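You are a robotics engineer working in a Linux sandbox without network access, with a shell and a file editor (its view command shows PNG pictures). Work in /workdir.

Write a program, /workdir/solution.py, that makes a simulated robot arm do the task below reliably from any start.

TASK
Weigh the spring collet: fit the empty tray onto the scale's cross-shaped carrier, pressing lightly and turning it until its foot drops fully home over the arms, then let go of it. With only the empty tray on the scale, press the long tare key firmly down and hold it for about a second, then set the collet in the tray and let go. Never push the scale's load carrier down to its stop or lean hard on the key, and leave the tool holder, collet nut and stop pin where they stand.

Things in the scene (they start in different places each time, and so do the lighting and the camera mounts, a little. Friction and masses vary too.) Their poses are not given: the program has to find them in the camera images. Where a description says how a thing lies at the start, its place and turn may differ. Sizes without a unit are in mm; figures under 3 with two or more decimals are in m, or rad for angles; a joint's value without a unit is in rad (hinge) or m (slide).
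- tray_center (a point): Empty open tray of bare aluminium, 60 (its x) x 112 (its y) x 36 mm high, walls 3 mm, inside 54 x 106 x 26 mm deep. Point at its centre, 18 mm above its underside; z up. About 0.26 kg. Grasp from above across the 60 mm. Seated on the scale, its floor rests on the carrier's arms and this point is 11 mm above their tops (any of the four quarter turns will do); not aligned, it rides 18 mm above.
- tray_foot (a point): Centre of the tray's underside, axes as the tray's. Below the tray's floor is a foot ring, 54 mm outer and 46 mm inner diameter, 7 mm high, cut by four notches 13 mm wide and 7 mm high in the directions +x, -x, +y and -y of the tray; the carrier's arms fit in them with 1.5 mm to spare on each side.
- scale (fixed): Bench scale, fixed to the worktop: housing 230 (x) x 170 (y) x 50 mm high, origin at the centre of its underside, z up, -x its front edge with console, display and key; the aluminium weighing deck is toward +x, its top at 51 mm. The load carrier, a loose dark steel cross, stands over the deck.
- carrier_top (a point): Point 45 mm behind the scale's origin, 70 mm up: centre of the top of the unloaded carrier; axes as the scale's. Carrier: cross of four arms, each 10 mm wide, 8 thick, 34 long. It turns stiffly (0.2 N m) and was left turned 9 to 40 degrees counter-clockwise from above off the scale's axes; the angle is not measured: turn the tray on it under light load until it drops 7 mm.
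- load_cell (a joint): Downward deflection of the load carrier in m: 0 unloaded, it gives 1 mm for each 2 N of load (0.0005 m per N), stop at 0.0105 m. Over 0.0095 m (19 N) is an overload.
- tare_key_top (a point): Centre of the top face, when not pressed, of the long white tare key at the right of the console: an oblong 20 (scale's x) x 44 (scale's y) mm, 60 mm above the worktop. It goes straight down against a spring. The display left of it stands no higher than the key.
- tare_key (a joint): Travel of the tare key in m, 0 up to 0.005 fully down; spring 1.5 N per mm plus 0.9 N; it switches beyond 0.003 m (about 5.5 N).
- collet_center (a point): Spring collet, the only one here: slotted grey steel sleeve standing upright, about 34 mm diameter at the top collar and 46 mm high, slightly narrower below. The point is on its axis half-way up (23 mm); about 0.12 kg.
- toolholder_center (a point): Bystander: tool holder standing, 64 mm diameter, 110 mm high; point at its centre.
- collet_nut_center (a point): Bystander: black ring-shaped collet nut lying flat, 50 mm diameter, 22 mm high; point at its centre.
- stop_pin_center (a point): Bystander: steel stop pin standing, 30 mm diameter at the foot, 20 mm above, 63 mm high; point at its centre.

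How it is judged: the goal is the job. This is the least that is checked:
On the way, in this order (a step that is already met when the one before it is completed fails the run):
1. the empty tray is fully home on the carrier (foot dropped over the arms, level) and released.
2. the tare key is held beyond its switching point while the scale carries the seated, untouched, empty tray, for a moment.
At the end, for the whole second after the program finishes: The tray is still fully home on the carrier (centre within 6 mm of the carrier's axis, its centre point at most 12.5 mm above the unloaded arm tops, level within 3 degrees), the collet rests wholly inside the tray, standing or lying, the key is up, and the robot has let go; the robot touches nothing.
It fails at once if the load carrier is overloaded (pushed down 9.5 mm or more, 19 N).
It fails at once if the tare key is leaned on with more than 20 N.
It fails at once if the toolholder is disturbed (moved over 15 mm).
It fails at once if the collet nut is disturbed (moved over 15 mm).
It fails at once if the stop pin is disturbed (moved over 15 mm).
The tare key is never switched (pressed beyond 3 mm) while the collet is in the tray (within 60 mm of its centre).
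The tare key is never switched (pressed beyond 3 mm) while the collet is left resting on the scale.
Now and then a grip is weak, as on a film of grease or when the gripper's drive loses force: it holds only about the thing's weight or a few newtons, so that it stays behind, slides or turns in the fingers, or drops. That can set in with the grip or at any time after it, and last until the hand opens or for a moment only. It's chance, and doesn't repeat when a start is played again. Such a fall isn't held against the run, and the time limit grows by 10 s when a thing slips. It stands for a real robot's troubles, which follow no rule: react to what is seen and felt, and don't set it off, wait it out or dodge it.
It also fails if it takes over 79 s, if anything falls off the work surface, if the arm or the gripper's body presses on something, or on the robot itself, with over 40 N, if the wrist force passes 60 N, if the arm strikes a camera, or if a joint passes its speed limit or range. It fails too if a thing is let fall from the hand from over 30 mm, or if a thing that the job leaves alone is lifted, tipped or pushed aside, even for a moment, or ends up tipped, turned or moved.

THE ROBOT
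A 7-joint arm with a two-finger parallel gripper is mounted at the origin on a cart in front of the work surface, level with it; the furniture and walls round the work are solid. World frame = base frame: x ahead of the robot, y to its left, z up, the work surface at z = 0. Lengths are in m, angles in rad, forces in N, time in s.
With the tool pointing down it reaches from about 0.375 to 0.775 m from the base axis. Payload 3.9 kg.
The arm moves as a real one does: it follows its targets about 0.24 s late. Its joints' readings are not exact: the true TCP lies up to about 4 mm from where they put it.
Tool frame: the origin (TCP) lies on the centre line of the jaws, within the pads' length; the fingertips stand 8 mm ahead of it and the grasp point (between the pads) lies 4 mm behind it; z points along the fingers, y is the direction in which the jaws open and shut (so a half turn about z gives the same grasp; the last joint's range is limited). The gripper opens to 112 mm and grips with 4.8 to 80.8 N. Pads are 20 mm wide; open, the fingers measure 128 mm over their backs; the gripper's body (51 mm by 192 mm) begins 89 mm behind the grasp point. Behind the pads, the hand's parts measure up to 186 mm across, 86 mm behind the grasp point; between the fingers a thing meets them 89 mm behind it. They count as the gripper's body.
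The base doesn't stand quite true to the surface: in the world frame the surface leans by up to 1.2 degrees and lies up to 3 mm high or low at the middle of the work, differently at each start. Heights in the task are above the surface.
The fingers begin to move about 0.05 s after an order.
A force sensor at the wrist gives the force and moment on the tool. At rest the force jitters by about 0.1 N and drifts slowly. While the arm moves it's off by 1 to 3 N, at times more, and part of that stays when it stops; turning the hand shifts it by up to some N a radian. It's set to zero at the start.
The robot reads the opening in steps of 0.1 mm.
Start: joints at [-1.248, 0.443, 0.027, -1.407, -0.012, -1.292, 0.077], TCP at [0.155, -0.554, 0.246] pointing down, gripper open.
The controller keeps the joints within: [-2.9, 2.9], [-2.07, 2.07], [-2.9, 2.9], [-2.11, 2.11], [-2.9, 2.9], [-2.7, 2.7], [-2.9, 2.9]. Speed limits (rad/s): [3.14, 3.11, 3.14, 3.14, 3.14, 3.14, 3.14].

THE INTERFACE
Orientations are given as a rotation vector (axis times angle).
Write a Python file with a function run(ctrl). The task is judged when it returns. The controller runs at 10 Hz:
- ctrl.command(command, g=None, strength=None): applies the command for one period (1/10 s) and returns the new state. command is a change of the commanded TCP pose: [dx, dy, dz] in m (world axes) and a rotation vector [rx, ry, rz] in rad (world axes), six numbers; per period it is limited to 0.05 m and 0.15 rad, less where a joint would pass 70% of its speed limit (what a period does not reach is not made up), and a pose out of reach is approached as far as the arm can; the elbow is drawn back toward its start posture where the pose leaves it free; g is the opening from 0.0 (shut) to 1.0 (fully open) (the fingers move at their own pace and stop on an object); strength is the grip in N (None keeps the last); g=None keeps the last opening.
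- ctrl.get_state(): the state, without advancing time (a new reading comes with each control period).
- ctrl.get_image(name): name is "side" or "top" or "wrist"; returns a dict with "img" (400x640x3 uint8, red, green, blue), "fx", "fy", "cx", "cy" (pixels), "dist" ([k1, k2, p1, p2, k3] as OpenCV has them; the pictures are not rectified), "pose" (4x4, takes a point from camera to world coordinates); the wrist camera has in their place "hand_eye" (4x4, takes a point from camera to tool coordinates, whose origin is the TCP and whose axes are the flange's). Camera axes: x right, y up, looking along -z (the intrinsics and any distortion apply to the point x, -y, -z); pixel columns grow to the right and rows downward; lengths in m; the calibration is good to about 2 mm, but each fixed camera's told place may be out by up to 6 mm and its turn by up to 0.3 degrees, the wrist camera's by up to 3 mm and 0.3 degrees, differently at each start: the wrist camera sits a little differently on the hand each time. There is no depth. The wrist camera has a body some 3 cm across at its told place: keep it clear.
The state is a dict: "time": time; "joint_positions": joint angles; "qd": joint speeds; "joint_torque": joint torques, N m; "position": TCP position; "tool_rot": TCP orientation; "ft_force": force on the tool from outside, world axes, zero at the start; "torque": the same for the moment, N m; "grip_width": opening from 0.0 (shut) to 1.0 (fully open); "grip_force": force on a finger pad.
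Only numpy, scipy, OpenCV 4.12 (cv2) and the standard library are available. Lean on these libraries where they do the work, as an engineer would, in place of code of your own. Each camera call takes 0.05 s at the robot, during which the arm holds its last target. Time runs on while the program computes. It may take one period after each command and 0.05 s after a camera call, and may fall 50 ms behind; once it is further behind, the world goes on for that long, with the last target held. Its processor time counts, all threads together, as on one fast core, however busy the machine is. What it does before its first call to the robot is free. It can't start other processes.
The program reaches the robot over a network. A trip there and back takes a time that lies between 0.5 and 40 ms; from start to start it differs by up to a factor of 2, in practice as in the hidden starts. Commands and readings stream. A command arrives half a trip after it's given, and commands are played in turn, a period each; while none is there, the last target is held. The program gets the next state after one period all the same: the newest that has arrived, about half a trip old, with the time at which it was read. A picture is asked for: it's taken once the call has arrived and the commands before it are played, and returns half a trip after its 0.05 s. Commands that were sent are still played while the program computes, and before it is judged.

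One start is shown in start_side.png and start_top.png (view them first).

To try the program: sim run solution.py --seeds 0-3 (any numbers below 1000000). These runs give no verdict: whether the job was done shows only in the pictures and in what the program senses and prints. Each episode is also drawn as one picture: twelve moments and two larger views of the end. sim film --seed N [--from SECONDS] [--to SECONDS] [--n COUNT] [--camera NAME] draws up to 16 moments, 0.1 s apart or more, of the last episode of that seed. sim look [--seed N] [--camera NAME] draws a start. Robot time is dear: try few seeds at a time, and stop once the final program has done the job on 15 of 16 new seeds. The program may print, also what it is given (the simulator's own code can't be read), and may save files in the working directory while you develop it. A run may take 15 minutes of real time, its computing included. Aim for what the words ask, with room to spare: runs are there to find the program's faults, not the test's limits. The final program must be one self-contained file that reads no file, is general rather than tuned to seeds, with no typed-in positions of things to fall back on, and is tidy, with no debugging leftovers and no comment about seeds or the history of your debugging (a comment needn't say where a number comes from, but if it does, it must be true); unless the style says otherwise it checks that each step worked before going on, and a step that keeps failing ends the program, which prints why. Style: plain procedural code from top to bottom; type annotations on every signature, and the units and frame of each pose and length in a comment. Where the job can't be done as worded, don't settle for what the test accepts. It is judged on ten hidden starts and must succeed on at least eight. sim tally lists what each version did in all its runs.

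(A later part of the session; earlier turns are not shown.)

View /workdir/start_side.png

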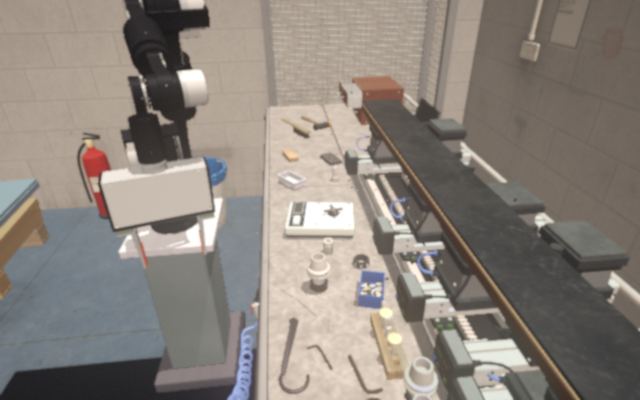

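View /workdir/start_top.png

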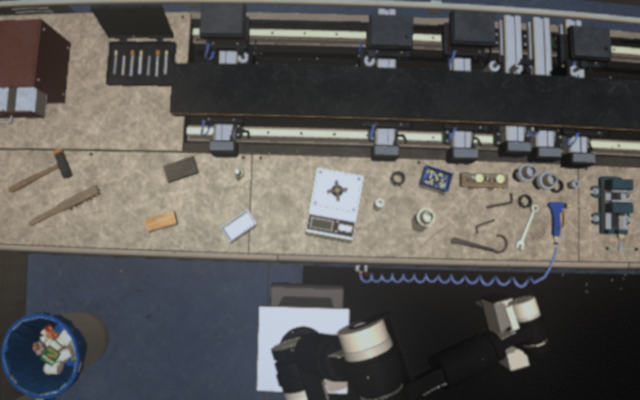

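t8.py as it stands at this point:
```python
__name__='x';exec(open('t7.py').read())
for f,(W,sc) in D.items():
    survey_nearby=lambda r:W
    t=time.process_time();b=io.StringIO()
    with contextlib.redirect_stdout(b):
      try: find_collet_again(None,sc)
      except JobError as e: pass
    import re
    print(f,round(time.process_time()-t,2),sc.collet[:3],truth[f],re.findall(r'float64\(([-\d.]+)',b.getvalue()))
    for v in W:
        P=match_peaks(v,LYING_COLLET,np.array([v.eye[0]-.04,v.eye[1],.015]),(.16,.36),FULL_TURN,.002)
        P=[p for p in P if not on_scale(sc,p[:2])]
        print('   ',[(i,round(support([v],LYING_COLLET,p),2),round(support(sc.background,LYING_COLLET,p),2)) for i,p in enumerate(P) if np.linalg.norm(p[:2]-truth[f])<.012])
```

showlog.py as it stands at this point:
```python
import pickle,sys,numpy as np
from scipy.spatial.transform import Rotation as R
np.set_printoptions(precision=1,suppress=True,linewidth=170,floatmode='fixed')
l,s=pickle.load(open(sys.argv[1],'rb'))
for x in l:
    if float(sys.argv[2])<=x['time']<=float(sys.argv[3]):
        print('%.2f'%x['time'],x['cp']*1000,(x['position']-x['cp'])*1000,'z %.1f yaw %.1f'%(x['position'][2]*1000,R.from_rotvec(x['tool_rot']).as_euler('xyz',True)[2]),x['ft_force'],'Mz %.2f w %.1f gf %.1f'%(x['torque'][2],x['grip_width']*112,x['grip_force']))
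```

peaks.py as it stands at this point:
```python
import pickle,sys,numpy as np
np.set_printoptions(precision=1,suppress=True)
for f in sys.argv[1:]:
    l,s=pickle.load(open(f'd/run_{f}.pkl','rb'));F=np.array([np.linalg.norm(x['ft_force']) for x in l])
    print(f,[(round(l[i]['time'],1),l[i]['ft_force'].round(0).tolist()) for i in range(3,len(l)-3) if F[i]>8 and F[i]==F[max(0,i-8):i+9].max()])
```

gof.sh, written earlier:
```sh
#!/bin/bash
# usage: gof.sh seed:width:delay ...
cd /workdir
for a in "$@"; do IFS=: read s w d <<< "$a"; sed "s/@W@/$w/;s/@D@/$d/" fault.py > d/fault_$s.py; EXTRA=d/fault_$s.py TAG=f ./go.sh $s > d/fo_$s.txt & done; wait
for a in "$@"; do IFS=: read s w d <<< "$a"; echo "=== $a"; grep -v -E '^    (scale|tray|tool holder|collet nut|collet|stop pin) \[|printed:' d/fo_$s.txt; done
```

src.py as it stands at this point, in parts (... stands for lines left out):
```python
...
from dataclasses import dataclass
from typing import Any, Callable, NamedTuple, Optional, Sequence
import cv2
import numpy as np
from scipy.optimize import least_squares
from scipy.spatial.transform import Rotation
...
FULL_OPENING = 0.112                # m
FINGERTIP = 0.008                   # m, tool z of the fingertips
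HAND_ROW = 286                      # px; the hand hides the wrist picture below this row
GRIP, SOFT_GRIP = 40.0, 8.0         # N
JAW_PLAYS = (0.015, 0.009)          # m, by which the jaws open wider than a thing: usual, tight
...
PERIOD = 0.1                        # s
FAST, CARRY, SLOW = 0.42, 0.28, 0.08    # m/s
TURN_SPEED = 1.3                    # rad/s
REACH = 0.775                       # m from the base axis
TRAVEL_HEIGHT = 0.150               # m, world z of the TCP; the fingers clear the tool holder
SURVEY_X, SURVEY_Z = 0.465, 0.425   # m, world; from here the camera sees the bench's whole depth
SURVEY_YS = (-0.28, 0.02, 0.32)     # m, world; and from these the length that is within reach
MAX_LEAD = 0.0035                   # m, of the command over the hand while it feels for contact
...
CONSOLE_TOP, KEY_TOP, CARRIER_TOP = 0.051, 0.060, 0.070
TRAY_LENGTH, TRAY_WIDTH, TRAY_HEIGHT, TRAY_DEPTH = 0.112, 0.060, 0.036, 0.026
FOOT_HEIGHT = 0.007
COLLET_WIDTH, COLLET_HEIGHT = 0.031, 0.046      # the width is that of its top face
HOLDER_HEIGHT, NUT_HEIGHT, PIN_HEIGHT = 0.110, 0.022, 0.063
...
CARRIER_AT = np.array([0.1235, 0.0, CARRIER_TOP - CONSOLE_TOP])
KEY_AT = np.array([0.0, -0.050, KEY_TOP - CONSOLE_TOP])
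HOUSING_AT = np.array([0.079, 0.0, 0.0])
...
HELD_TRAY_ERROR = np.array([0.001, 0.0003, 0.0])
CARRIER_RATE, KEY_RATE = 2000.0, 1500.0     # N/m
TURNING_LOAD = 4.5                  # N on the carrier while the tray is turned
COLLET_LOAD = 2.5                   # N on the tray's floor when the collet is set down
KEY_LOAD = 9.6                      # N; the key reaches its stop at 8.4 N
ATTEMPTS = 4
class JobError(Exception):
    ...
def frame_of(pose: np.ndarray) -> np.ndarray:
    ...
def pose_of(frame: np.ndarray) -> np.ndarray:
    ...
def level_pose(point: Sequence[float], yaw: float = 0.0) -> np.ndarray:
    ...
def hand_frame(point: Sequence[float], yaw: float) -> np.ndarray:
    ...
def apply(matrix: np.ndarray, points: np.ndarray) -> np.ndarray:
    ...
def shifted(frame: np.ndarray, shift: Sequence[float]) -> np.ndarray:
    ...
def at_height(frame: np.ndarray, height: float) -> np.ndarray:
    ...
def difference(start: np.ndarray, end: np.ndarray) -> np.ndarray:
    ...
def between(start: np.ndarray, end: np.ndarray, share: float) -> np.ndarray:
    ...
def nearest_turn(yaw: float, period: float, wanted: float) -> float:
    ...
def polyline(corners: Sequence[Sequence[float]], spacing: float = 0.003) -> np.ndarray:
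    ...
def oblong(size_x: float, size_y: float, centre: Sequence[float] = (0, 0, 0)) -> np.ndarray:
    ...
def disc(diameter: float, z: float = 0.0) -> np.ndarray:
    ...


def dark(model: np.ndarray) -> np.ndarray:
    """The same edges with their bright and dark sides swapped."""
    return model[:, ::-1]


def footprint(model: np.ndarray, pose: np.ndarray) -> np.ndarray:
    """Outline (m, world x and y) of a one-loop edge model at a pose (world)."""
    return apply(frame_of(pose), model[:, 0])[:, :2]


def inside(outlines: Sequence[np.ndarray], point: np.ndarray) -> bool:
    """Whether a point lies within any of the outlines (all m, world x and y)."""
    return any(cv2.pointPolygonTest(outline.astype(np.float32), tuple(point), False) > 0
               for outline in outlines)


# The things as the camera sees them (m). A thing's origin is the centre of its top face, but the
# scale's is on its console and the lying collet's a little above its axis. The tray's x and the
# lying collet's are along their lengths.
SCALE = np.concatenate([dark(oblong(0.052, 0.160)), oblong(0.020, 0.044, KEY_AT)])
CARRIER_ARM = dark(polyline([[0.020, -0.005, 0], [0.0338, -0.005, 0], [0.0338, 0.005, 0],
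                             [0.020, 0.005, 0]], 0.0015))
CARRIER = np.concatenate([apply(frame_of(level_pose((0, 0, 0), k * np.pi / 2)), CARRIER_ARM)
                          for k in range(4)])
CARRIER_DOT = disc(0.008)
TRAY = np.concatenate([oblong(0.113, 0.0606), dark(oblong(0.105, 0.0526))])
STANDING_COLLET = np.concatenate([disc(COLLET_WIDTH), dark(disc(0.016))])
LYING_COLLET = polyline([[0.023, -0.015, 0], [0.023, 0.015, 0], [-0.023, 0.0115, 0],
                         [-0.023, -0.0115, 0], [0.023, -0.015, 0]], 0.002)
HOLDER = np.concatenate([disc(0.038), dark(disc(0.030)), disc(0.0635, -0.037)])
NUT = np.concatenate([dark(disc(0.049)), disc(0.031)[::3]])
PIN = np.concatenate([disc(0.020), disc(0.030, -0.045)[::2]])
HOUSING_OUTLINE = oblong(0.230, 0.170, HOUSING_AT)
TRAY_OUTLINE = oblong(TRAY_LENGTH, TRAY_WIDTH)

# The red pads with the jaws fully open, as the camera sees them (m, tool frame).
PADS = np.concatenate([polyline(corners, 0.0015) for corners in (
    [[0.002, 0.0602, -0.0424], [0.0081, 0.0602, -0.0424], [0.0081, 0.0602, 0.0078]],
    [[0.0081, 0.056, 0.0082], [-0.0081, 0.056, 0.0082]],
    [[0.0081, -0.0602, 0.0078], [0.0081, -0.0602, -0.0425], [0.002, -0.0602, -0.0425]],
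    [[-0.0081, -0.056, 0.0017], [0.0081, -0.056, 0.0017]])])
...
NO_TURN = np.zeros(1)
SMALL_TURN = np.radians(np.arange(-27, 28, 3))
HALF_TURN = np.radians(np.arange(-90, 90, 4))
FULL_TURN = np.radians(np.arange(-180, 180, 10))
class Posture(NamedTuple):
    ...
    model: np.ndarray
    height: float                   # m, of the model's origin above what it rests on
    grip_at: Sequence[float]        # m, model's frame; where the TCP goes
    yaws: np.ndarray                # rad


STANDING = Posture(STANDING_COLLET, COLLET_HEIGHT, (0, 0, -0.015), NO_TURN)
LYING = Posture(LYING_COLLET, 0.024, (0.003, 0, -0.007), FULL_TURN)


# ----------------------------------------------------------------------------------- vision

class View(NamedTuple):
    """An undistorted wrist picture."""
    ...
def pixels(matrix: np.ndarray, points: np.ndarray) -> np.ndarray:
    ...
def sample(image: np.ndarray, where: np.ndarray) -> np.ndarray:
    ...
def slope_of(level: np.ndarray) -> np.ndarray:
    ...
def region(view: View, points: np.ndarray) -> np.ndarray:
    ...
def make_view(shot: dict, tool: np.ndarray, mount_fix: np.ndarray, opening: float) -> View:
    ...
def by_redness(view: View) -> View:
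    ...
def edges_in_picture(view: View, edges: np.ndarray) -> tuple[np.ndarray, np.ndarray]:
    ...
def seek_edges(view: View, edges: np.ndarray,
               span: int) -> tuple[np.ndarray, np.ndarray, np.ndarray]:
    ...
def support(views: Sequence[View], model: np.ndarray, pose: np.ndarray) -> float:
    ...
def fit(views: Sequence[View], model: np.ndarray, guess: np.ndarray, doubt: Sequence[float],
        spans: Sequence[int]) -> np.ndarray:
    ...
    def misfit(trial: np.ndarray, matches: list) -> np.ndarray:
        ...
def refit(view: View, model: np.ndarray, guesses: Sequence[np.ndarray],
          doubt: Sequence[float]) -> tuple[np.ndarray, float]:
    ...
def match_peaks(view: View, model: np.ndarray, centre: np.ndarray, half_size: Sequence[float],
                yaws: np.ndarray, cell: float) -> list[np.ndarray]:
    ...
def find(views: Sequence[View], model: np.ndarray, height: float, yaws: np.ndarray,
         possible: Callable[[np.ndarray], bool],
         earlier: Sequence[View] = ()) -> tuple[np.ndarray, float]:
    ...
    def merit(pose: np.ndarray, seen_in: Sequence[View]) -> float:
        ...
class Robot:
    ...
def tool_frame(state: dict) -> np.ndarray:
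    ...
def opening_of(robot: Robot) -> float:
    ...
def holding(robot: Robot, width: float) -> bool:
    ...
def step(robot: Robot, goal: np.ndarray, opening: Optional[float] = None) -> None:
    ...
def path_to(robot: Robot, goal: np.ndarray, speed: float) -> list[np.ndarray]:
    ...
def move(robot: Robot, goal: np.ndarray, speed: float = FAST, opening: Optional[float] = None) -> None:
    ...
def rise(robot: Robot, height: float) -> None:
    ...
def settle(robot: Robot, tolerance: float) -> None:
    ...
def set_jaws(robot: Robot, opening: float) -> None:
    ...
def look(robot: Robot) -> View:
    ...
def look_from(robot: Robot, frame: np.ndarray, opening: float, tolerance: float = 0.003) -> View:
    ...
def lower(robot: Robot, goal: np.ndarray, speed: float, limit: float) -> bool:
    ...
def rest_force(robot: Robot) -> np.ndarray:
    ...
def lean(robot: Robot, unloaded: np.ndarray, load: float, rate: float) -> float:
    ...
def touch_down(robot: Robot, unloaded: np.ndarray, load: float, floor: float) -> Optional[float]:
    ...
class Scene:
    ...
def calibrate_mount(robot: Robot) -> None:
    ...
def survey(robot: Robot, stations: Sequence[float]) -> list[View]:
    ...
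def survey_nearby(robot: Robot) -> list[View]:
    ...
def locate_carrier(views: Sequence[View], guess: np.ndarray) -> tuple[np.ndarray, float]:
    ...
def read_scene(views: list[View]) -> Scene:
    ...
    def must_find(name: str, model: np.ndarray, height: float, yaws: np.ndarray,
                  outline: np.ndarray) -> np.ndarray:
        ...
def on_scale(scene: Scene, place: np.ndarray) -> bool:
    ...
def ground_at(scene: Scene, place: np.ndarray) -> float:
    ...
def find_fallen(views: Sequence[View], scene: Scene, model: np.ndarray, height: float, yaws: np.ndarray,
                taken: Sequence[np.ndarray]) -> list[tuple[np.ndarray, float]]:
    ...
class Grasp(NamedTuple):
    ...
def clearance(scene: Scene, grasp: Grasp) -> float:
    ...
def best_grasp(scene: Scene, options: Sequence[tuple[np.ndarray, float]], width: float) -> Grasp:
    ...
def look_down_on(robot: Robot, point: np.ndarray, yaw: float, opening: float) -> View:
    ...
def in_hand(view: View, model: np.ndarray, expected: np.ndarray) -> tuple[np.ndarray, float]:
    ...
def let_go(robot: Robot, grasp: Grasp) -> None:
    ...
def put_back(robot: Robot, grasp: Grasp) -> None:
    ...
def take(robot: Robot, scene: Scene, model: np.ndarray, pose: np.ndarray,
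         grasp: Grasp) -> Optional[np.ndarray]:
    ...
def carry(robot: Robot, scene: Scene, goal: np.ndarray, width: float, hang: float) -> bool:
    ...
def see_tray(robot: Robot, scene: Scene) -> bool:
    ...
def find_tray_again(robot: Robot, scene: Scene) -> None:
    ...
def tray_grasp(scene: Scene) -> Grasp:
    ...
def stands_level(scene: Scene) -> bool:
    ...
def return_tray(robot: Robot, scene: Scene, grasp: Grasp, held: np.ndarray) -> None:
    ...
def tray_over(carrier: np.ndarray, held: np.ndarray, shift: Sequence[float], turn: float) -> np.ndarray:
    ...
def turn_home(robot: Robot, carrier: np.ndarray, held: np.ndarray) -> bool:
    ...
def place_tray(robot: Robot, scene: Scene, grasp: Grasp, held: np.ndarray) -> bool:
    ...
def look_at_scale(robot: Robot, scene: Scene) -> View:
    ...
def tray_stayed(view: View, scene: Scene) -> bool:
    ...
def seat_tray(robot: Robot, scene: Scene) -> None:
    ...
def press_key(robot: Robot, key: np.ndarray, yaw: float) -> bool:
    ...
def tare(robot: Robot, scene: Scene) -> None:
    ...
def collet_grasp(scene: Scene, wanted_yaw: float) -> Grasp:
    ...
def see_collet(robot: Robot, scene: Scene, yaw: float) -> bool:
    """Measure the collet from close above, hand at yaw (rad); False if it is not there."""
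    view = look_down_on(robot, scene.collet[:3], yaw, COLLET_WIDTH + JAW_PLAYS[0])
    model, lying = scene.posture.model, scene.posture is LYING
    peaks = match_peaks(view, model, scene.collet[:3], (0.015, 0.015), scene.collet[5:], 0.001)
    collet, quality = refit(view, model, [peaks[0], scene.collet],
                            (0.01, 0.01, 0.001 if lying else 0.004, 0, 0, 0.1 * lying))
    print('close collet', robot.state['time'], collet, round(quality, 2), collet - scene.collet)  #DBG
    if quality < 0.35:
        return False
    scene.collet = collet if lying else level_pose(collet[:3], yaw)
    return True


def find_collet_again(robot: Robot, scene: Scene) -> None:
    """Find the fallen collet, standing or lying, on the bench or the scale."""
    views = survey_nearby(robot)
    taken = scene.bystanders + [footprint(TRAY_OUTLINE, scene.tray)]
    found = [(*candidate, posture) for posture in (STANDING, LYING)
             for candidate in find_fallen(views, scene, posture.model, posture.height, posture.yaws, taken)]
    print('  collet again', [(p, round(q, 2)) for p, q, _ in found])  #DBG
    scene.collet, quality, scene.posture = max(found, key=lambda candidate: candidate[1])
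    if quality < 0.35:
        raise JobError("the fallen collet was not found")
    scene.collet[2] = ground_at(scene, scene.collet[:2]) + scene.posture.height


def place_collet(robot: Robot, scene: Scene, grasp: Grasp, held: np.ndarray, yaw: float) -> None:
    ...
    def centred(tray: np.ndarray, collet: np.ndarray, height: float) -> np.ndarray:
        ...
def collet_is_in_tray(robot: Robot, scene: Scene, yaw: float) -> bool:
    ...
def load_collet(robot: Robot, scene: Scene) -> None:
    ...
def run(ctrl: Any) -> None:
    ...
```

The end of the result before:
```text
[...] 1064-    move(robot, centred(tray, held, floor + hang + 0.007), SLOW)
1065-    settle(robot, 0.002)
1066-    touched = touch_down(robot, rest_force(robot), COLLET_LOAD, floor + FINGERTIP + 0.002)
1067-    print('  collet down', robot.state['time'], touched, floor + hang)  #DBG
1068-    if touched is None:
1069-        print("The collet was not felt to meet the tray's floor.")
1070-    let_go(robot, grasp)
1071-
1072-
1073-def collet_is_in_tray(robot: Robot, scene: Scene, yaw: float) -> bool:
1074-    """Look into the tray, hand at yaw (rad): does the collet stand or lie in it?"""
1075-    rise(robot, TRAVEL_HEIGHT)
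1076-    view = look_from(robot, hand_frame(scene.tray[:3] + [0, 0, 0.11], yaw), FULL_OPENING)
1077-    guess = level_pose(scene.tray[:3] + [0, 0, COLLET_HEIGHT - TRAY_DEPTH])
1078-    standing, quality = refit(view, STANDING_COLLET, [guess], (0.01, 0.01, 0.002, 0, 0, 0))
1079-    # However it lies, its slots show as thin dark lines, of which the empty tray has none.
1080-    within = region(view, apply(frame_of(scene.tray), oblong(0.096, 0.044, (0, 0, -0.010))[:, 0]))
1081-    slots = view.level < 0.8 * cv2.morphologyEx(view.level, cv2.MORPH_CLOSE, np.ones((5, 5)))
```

```bash
cd /workdir && python3 - <<'E'
s=open('src.py').read()
def rep(a,b):
    global s
    assert s.count(a)==1,(s.count(a),a)
    s=s.replace(a,b)
rep('''LYING_COLLET = polyline([[0.023, -0.015, 0], [0.023, 0.015, 0], [-0.023, 0.0115, 0],
                         [-0.023, -0.0115, 0], [0.023, -0.015, 0]], 0.002)
''','''LYING_COLLET = polyline([[x, -radius * np.cos(angle), abs(radius) * np.sin(angle)]
                         for x, radius in ((0.023, 0.015), (-0.023, -0.0115))
                         for angle in np.linspace(0, np.pi, 7)] + [[0.023, -0.015, 0]])
''')
rep("Posture(LYING_COLLET, 0.024, (0.003, 0, -0.007), FULL_TURN)","Posture(LYING_COLLET, 0.015, (0.003, 0, 0.002), FULL_TURN)")
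rep('''# scale's is on its console and the lying collet's a little above its axis. The tray's x and the
# lying collet's are along their lengths.''','''# scale's is on its console and the lying collet's on its axis. The tray's x and the lying collet's
# are along their lengths.''')
rep('''def footprint(''','''def flat(model: np.ndarray) -> np.ndarray:
    """The same edges pressed into the plane z = 0 of the thing's frame."""
    return model * [1, 1, 0]


def footprint(''')
rep("peaks = match_peaks(view, model, scene.collet[:3],","peaks = match_peaks(view, flat(model), scene.collet[:3],")
rep('''    found = [(*candidate, posture) for posture in (STANDING, LYING)
             for candidate in find_fallen(views, scene, posture.model, posture.height, posture.yaws, taken)]''','''    found = []
    for posture in (STANDING, LYING):
        candidates = find_fallen(views, scene, flat(posture.model), posture.height, posture.yaws, taken)
        found += [(pose, quality, posture) for pose, quality in candidates]''')
open('src.py','w').write(s)
E
python3 t8.py | grep -v '^  '; ./gof.sh 61:31:1.5 65:31:1.8 66:60:4.5 67:60:2.0
```

```text
3f 1.2 [ 0.5284 -0.2058  0.0075] (0.5284, -0.2057) ['0.19', '0.18', '0.66', '0.28']
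20d 1.17 [0.5638 0.1423 0.0146] (0.5624, 0.1389) ['0.25', '0.21', '0.63', '0.23']
23d 1.13 [ 0.5332 -0.1442  0.0159] (0.5334, -0.1447) ['0.3', '0.16', '0.74', '0.29']
60f 1.21 [0.4871 0.1941 0.0178] (0.487, 0.194) ['0.3', '0.2', '0.68', '0.28']
61f 1.22 [ 0.4683 -0.1721  0.0067] [ 0.4695 -0.1697] ['0.22', '0.14', '0.47', '0.31']
64f 1.19 [ 0.3584 -0.3793  0.0092] [ 0.3583 -0.3962] ['0.2', '0.16', '0.39', '0.31']
=== 61:31:1.5
seed 61: ran (46.33 s, 3.23 s of it while the program computed)
  peaks (forces smoothed over 0.04 s; joint_speed as a share of its limit): {'wrist_N': 14.81, 'joint_speed': 0.43}
    close tray 9.4833 [ 0.4375  0.3736  0.0354  0.      0.     -0.5017] 0.84
      clearance 0.0562 0.075
      gripped 12.1833 0.059910508474576275 [ 0.      0.      0.0135  0.001   0.0012 -0.0001]
      in hand [ 0.0012  0.0007  0.0116  0.001   0.0012 -0.0032] 0.72
      in hand [ 0.0011  0.0007  0.0117  0.001   0.0012 -0.0002] 0.67
      carrier 17.0 [0.572  0.134  0.0674 0.     0.     0.4672] 0.87 [ 0.0006 -0.0022  0.0015  0.      0.     -0.0069]
      riding 20.3 0.09230126916946853 0.09170651697621925
      drop 22.7 0 0 -2.0 0.0069900796880111304
      home? [-0.0007  0.0002  0.0011  0.      0.     -0.0299] 0.78
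      key 29.2667 0.06452564619822718 0.005131556649151256 7.994624309980908 8 0.06250072367870552
    close collet 31.725 [ 0.4613 -0.2778  0.0381  0.      0.      0.    ] 0.68 [ 0.0003 -0.0015  0.0009  0.      0.      0.    ]
      clearance 0.0635 0.046
      gripped 34.425 0.03120813559322034 [-0.0002  0.      0.015   0.0002  0.0005  0.    ]
      in hand [-0.0005  0.0002  0.0159  0.0002  0.0005  0.    ] 0.7
    FAULT at 37.0917 [ 0.4853 -0.1995  0.1483]
    The collet is not in the tray.
      collet again [(array([ 0.6199, -0.4308,  0.042 ,  0.    ,  0.    ,  0.    ]), np.float64(0.23)), (array([0.5217, 0.0481, 0.1024, 0.    , 0.    , 0.    ]), np.float64(0.14)), (array([ 0.5261, -0.1972,  0.0085,  0.    ,  0.    , -1.6014]), np.float64(0.57)), (array([ 0.4568,  0.0684,  0.0738,  0.    ,  0.    , -1.5449]), np.float64(0.32))]
    close collet 45.025 [ 0.5261 -0.1948  0.0073  0.      0.     -1.6436] 0.75 [-0.0001  0.0024  0.0001  0.      0.     -0.0422]
      clearance -0.002 0.046
    Stopped: there is no room for the fingers round the thing to be picked up.
seed 61 drawn, picture: /workdir/pics/film_42_61.png
=== 65:31:1.8
seed 65: ran (65.89 s, 3.1 s of it while the program computed)
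  peaks (forces smoothed over 0.04 s; joint_speed as a share of its limit): {'wrist_N': 8.05, 'joint_speed': 0.5}
    close tray 10.8083 [ 0.4465 -0.4298  0.0385  0.      0.      1.4042] 0.81
      clearance 0.0757 0.075
      gripped 13.5083 0.059910508474576275 [0.0003 0.     0.0132 0.0004 0.0016 0.0007]
      in hand [0.0001 0.0005 0.0124 0.0004 0.0016 0.0013] 0.6
      in hand [ 0.0001  0.0007  0.011   0.0004  0.0016 -0.0005] 0.53
      carrier 18.925 [0.5733 0.0426 0.067  0.     0.     0.5552] 0.91 [-0.0015 -0.0017  0.0018  0.      0.     -0.0004]
      riding 22.825 0.09296465610172279 0.09195380663234946
      drop 25.525 0 0 -1.0 0.007010122727201362
      home? [ 0.0011 -0.0001  0.0012  0.      0.     -0.0155] 0.64
      key 32.3833 0.06648801405676444 0.004651538127003363 8.066311924160436 8 0.06445682546549178
    close collet 35.1417 [0.5481 0.3054 0.0439 0.     0.     0.    ] 0.9 [ 0.0003 -0.0008 -0.0027  0.      0.      0.    ]
      clearance 0.0714 0.046
      gripped 37.8417 0.031663728813559326 [-0.0003  0.      0.0144 -0.0002  0.0016  0.0001]
      in hand [-0.0012  0.0005  0.0121 -0.0002  0.0016  0.0001] 0.88
    FAULT at 40.8 [0.5649 0.1447 0.1508]
      in hand [-0.0012  0.0005  0.0121 -0.0002  0.0016  0.0001] 0.0
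      in tray? 43.325 [ 0.001  -0.0032 -0.0002  0.      0.      0.    ] 0.14 0.006524822695035461
    The collet is not in the tray.
      collet again [(array([ 0.6059, -0.2734,  0.0452,  0.    ,  0.    ,  0.    ]), np.float64(0.22)), (array([0.5056, 0.1253, 0.1052, 0.    , 0.    , 0.    ]), np.float64(0.21)), (array([ 0.6143, -0.2817,  0.0143,  0.    ,  0.    ,  1.0047]), np.float64(0.35)), (array([0.507 , 0.1096, 0.0714, 0.    , 0.    , 0.7794]), np.float64(0.41))]
    close collet 49.7083 [0.5043 0.1117 0.0656 0.     0.     0.8006] 0.54 [-0.0027  0.0021  0.      0.      0.      0.0212]
      clearance 0.003 0.046
      gripped 52.2083 0.03006915254237288 [-0.0021  0.     -0.0023 -0.0002  0.0006 -0.0001]
      in hand [-0.0034  0.0036 -0.0068 -0.0002  0.0006 -0.0017] 0.53
      in hand [-0.0032  0.0029 -0.0064 -0.0002  0.0006 -0.0024] 0.57
      collet down 62.525 0.089741799245589 0.11777928536282865
      in tray? 64.5833 [ 0.0002 -0.      0.0003  0.      0.      0.    ] 0.38 0.07939669891861127
    Done: the collet is in the tray on the tared scale.
seed 65 drawn, picture: /workdir/pics/film_43_65.png
=== 66:60:4.5
seed 66: ran (53.39 s, 2.04 s of it while the program computed)
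  peaks (forces smoothed over 0.04 s; joint_speed as a share of its limit): {'wrist_N': 28.77, 'joint_speed': 0.4}
    close tray 10.15 [0.5606 0.3209 0.0414 0.     0.     1.6481] 0.95
      clearance 0.1012 0.075
      gripped 12.85 0.059910508474576275 [ 0.001   0.      0.0142 -0.002   0.0003  0.    ]
      in hand [ 0.0002  0.0006  0.0132 -0.002   0.0003  0.0019] 0.74
      in hand [ 0.      0.0007  0.0128 -0.002   0.0003  0.0018] 0.62
      carrier 17.375 [ 0.5916 -0.0476  0.0672  0.      0.      0.4528] 0.92 [ 0.0001 -0.0033  0.0023  0.      0.     -0.0032]
    FAULT at 18.475 [ 0.591  -0.0495  0.1028]
      riding 20.075 0.10102103888383 0.09041512805926036
      drop 20.675 0 0 -10.9 9.741356330182638e-05
      drop 21.875 0 0 -9.9 0.0020540121092511437
      drop 23.075 0 0 -8.9 0.0016808803690735452
      drop 23.875 0 0 -7.9 0.003795959476353389
      drop 25.275 0 0 -6.9 0.004633427338793822
      drop 26.175 0 0 -5.9 0.005127883108696871
      drop 27.075 0 0 -3.0 0.004987938420037238
      drop 31.475 0 0 -2.0 0.01034822199774997
      home? [-0.0011 -0.0002  0.0008  0.      0.     -0.0126] 0.72
      key 38.2333 0.06440465147396654 0.004653171940514261 7.903627945274244 8 0.0633262109001328
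    close collet 40.5 [ 0.5399 -0.2096  0.038   0.      0.      0.    ] 0.76 [-0.     -0.0026  0.0014  0.      0.      0.    ]
      clearance 0.0168 0.046
      gripped 43.2 0.03189152542372881 [-0.0003  0.      0.0145  0.0003  0.0012 -0.0001]
      in hand [-0.0001  0.0002  0.0159  0.0003  0.0012 -0.0001] 0.73
      in hand [-0.0002  0.0002  0.0158  0.0003  0.0012 -0.0001] 0.71
      collet down 50.025 0.09782525749753497 0.10035922598826467
      in tray? 52.0833 [ 0.0018 -0.     -0.0003  0.      0.      0.    ] 0.68 0.017293125625267972
    Done: the collet is in the tray on the tared scale.
seed 66 drawn, picture: /workdir/pics/film_45_66.png
=== 67:60:2.0
seed 67: ran (69.93 s, 3.7 s of it while the program computed)
  peaks (forces smoothed over 0.04 s; joint_speed as a share of its limit): {'wrist_N': 11.88, 'joint_speed': 0.5}
    close tray 9.4833 [ 0.539   0.2221  0.0406  0.      0.     -0.8608] 0.95
      clearance 0.011 0.075
      gripped 12.1833 0.059910508474576275 [ 0.0118  0.      0.0132 -0.0001  0.0014  0.    ]
      in hand [ 0.0128  0.0006  0.0106 -0.0001  0.0014  0.0001] 0.88
    FAULT at 15.3417 [0.4825 0.0001 0.1093]
      in hand [ 0.0132  0.0004  0.0089 -0.0001  0.0014  0.0014] 0.11
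      carrier 17.2917 [ 0.5482 -0.0892  0.0678  0.      0.      0.3885] 0.7 [ 0.001  -0.0026  0.0047  0.      0.     -0.0037]
    The tray is not home.
    It fell from the fingers.
      tray again [(array([ 0.3853, -0.0236,  0.0332,  0.    ,  0.    , -1.5568]), np.float64(0.23)), (array([ 0.4798, -0.0352,  0.0907,  0.    ,  0.    ,  0.055 ]), np.float64(0.79)), (array([ 0.391 , -0.0263,  0.0651, -0.2444, -0.015 , -1.5574]), np.float64(0.11)), (array([ 0.4793, -0.0356,  0.0915,  0.016 , -0.0892,  0.0483]), np.float64(0.71))]
    close tray 24.3417 [ 0.4796 -0.0359  0.0915  0.      0.      0.0477] 0.88
      clearance 0.014 0.075
      gripped 26.9417 0.06002440677966102 [0.0002 0.     0.0134 0.0001 0.0011 0.0001]
      in hand [ 0.0005  0.0008  0.017   0.0001  0.0011 -0.0026] 0.75
    The tray may hang askew in the fingers.
    The tray is not home.
    close tray 34.0417 [ 0.5374  0.2233  0.0397  0.      0.     -0.8571] 0.95
      clearance 0.012 0.075
      gripped 36.7417 0.059910508474576275 [ 0.0117  0.      0.0133 -0.0002  0.0015  0.0002]
      in hand [ 0.014   0.0006  0.0088 -0.0002  0.0015  0.0037] 0.89
      in hand [ 0.014   0.0008  0.0087 -0.0002  0.0015  0.0023] 0.81
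      carrier 41.85 [ 0.5482 -0.0892  0.0683  0.      0.      0.3878] 0.81 [ 0.001  -0.0027  0.0051  0.      0.     -0.0044]
      riding 45.05 0.09655769545260269 0.09549664034979294
      drop 47.85 0 0 0.0 0.006774154634388435
      home? [-0.0013  0.0002  0.0014  0.      0.     -0.0032] 0.89
      key 54.5083 0.06693033662582923 0.004949756551227459 8.318318549737187 8 0.06521647568600122
    close collet 56.6583 [ 0.5235 -0.2902  0.041   0.      0.      0.    ] 0.86 [ 0.001  -0.001   0.0024  0.      0.      0.    ]
      clearance 0.0118 0.046
      gripped 59.3583 0.030866440677966102 [-0.0002  0.      0.0146  0.0002  0.0013  0.0001]
      in hand [-0.0003  0.0003  0.015   0.0002  0.0013  0.0001] 0.85
      in hand [-0.0002  0.0002  0.0153  0.0002  0.0013  0.0001] 0.77
      collet down 66.5667 0.10007687708875455 0.10230053111579859
      in tray? 68.625 [ 0.001  -0.0019 -0.0002  0.      0.      0.    ] 0.84 0.03557085484796328
    Done: the collet is in the tray on the tared scale.
seed 67 drawn, picture: /workdir/pics/film_44_67.png
```

```bash
cd /workdir && python3 showlog.py d/run_66f.pkl 18.2 22.2; python3 peaks.py 66f 65f 67f
```

View /workdir/pics/film_43_65.png

```text
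18.27 [592.5 -47.5 100.5] [-5.3 -6.9  6.9] z 107.4 yaw 15.4 [ 0.3 -0.2 -2.6] Mz 0.00 w 59.8 gf 40.0
18.38 [592.5 -47.5  97.8] [-2.4 -4.3  7.6] z 105.4 yaw 15.1 [-0.0 -0.2 -2.6] Mz 0.01 w 59.8 gf 40.0
18.48 [592.5 -47.5  96.5] [-1.6 -2.0  6.4] z 102.8 yaw 15.0 [-0.3 -0.2 -2.8] Mz 0.00 w 59.8 gf 40.0
18.57 [592.5 -47.5  96.5] [-1.5  0.2  4.1] z 100.6 yaw 15.1 [ 0.3 -0.4  0.2] Mz -0.00 w 61.4 gf 0.0
18.68 [592.5 -47.5  96.5] [-0.2  2.1  3.0] z 99.5 yaw 15.2 [ 0.0  0.0 -0.2] Mz -0.01 w 62.8 gf 0.1
18.77 [592.5 -47.5  96.5] [1.2 2.5 2.6] z 99.1 yaw 15.2 [-0.0 -0.1 -0.3] Mz 0.01 w 63.0 gf 0.0
18.88 [592.5 -47.5  96.5] [2.0 1.6 2.2] z 98.7 yaw 15.2 [ 0.0  0.1 -0.0] Mz 0.00 w 63.0 gf 0.0
18.98 [592.5 -47.5  96.5] [1.5 0.7 1.2] z 97.7 yaw 15.1 [-0.1  0.9  1.6] Mz -0.01 w 60.9 gf 1.5
19.07 [592.5 -47.5  96.5] [0.9 0.2 0.2] z 96.7 yaw 15.0 [0.7 0.3 2.2] Mz 0.01 w 59.7 gf 40.0
19.18 [592.5 -47.5  96.5] [ 0.6 -0.1 -0.6] z 95.9 yaw 15.0 [0.6 0.4 3.5] Mz 0.02 w 59.7 gf 40.0
19.27 [592.5 -47.5  96.5] [ 0.4 -0.3 -1.1] z 95.4 yaw 15.0 [-0.0  1.6 12.3] Mz 0.01 w 59.7 gf 40.0
19.38 [592.5 -47.5  96.5] [ 0.4 -0.2 -1.2] z 95.3 yaw 15.0 [-0.7  1.7 11.9] Mz -0.00 w 59.7 gf 40.0
19.48 [592.5 -47.4  96.6] [ 0.4 -0.3 -1.2] z 95.4 yaw 15.0 [ 0.1  1.4 10.8] Mz 0.01 w 59.7 gf 40.0
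19.57 [592.5 -47.4  96.6] [ 0.4 -0.3 -1.3] z 95.3 yaw 15.0 [-0.1  1.4 10.8] Mz -0.00 w 59.7 gf 40.0
19.68 [592.5 -47.4  92.0] [ 0.5 -0.2  3.3] z 95.4 yaw 15.0 [-0.2  1.3 11.5] Mz 0.00 w 59.7 gf 40.0
19.77 [592.5 -47.4  92.0] [ 0.5 -0.3  3.1] z 95.2 yaw 15.0 [-2.5  2.7 23.2] Mz -0.01 w 59.7 gf 40.0
19.88 [592.5 -47.4  98.8] [ 0.6 -0.4 -3.9] z 95.0 yaw 15.0 [-4.2  3.2 29.2] Mz -0.01 w 59.7 gf 40.1
19.98 [592.5 -47.4  98.7] [ 0.5 -0.3 -3.5] z 95.1 yaw 15.0 [-2.7  1.8 16.6] Mz -0.01 w 59.7 gf 40.0
20.07 [592.5 -47.4  95.8] [ 0.5 -0.3 -0.4] z 95.4 yaw 15.0 [-1.7  1.0  8.3] Mz 0.00 w 59.7 gf 40.0
20.18 [592.5 -47.4  99.0] [ 0.5 -0.2 -3.6] z 95.4 yaw 15.0 [-1.7  1.3 10.3] Mz 0.01 w 59.7 gf 40.0
20.27 [592.5 -47.4  92.1] [ 0.5 -0.3  3.3] z 95.4 yaw 15.0 [-1.1  1.0  7.0] Mz -0.00 w 59.7 gf 40.0
20.38 [592.5 -47.4  92.1] [ 0.5 -0.3  3.2] z 95.3 yaw 15.0 [-0.7  1.8 16.7] Mz 0.00 w 59.7 gf 40.0
20.48 [592.5 -47.4  96.0] [ 0.6 -0.4 -1.0] z 95.0 yaw 15.0 [-3.9  3.4 29.7] Mz -0.02 w 59.7 gf 40.1
20.57 [592.5 -47.4  98.7] [ 0.6 -0.4 -3.6] z 95.1 yaw 15.0 [-2.8  2.5 22.0] Mz -0.02 w 59.7 gf 40.0
20.68 [592.5 -47.4  98.4] [ 0.5 -0.3 -3.1] z 95.3 yaw 15.0 [-1.8  1.4 11.7] Mz -0.02 w 59.7 gf 40.0
20.77 [592.5 -47.4  98.9] [ 0.5 -0.3 -3.5] z 95.4 yaw 15.0 [-1.3  0.9  6.1] Mz -0.01 w 59.7 gf 40.0
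20.88 [592.5 -47.4  92.1] [ 0.5 -0.4  3.4] z 95.5 yaw 15.1 [-0.5  0.4  4.2] Mz -0.01 w 59.7 gf 40.0
20.98 [592.5 -47.4  92.2] [ 0.3 -0.5  3.1] z 95.3 yaw 15.4 [ 1.4  0.4 10.2] Mz -0.01 w 59.7 gf 40.0
21.07 [592.5 -47.4  92.0] [ 0.4 -0.6  3.1] z 95.1 yaw 15.6 [-1.7  1.5 21.0] Mz -0.06 w 59.7 gf 40.0
21.18 [592.5 -47.4  97.9] [ 0.5 -0.6 -3.0] z 95.0 yaw 15.7 [-2.8  1.9 24.6] Mz -0.06 w 59.7 gf 40.0
21.27 [592.5 -47.4  98.7] [ 0.5 -0.6 -3.5] z 95.2 yaw 15.8 [-1.5  0.7 12.8] Mz -0.03 w 59.7 gf 40.0
21.38 [592.5 -47.4  94.0] [ 0.5 -0.5  1.5] z 95.4 yaw 15.9 [-0.7 -0.2  4.2] Mz -0.02 w 59.7 gf 40.0
21.48 [592.5 -47.4  92.1] [ 0.4 -0.6  3.2] z 95.3 yaw 15.9 [-0.2  0.3  8.4] Mz -0.02 w 59.7 gf 40.0
21.57 [592.5 -47.4  92.0] [ 0.4 -0.6  3.2] z 95.2 yaw 16.0 [-0.6  1.0 15.4] Mz -0.05 w 59.7 gf 40.0
21.68 [592.5 -47.4  95.3] [ 0.5 -0.6 -0.3] z 95.0 yaw 16.0 [-2.4  1.9 23.2] Mz -0.07 w 59.7 gf 40.0
21.77 [592.5 -47.4  98.7] [ 0.6 -0.6 -3.7] z 95.1 yaw 16.0 [-2.8  1.4 18.1] Mz -0.03 w 59.7 gf 40.0
21.88 [592.5 -47.4  96.5] [ 0.5 -0.6 -1.2] z 95.3 yaw 16.0 [-1.4  0.3  7.7] Mz -0.01 w 59.7 gf 40.0
21.98 [592.5 -47.4  96.9] [ 0.5 -0.6 -1.5] z 95.4 yaw 16.0 [-0.9  0.2  5.6] Mz -0.02 w 59.7 gf 40.0
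22.07 [592.5 -47.4  92.1] [ 0.5 -0.6  3.3] z 95.4 yaw 16.1 [-1.0  0.2  6.0] Mz -0.04 w 59.7 gf 40.0
22.18 [592.5 -47.4  92.0] [ 0.4 -0.8  3.1] z 95.2 yaw 16.4 [-0.7  0.7 13.6] Mz -0.06 w 59.7 gf 40.0
66f [(20.5, [-4.0, 3.0, 30.0]), (22.9, [-2.0, 1.0, 22.0]), (26.8, [-2.0, -0.0, 15.0]), (31.3, [1.0, 2.0, 16.0]), (38.3, [-2.0, 2.0, 8.0]), (43.5, [-3.0, 2.0, 15.0])]
65f [(32.6, [2.0, -1.0, 8.0])]
67f [(54.4, [-2.0, 0.0, 8.0]), (59.7, [-2.0, 1.0, 11.0])]
```

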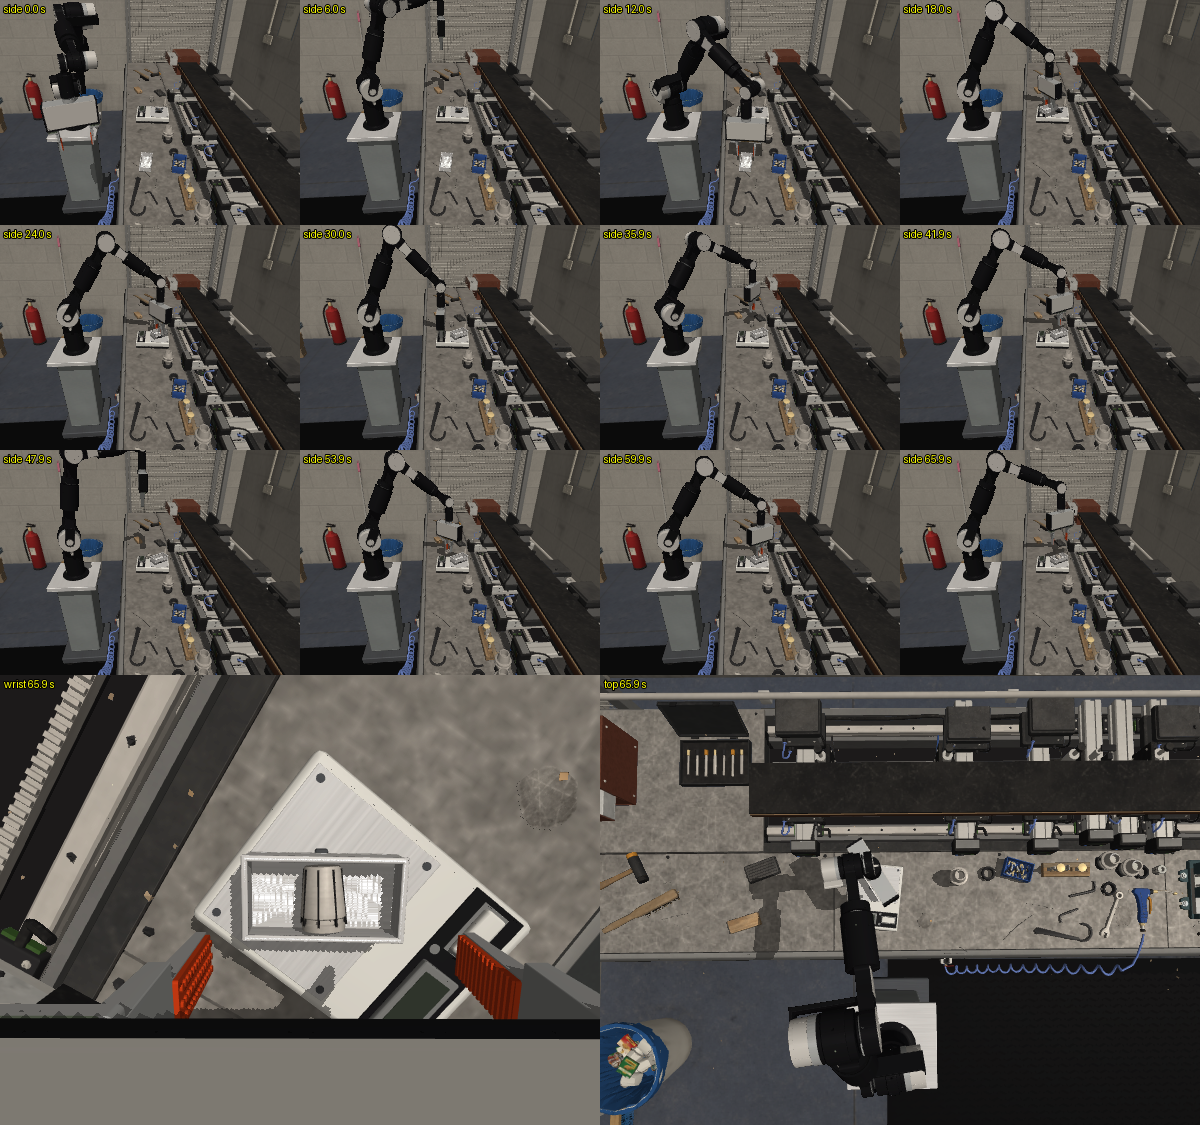

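```bash
cd /workdir && cat > t11.py <<'E'
import pickle,numpy as np,re,glob
np.set_printoptions(precision=1,suppress=True)
for f in ('60','61','62','63','60f','61f','62f','63f','64f','65f','67f','15f','44f'):
    l,s=pickle.load(open(f'd/run_{f}.pkl','rb'))
    sh=[x for x in s if abs(x['state']['grip_width']*112-60)<1 and .1<x['state']['position'][2]<.13]
    if not sh: continue
    t=sh[-1]['after']['time'];i=[k for k,x in enumerate(l) if x['time']==t][0]
    j=i+8
    while l[j]['cp'][2]>l[j-1]['cp'][2]-.001 or abs(l[j-1]['cp'][2]-l[j-3]['cp'][2])>.0006: j+=1
    print(f,round(l[j]['time']-t,1),l[i]['ft_force'],l[j-1]['ft_force']-l[i]['ft_force'])
E
python3 t11.py
```

```text
60 0.8 [-0.3  0.9 -3. ] [ 0.5  1.  -0.6]
61 0.8 [-0.9  0.1 -2.8] [ 0.7 -0.3 -0.1]
62 0.8 [ 0.8 -0.6 -2.3] [1.1 0.9 0.4]
63 0.8 [-0.1  0.1 -2.5] [-0.3  0.   0. ]
60f 0.8 [-0.2  0.9 -3. ] [ 0.8  0.7 -0.3]
61f 0.8 [-1.1 -0.2 -3. ] [1.  0.8 0.5]
62f 0.8 [ 0.6 -0.5 -2.3] [0.2 0.3 0. ]
63f 0.8 [-0.   0.  -2.2] [ 0.2  0.3 -0.4]
64f 0.8 [ 0.1 -0.2 -2.4] [ 0.5  0.3 -0.5]
65f 0.8 [ 0.3 -0.5 -2. ] [ 0.9  0.7 -0.2]
67f 0.8 [-0.2 -0.5 -2.3] [ 0.7 -0.1 -0.2]
15f 0.8 [-0.6 -0.1 -2.2] [ 0.5  0.  -0.6]
44f 0.8 [-0.2 -0.4 -2.4] [1.3 0.4 0.2]
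```

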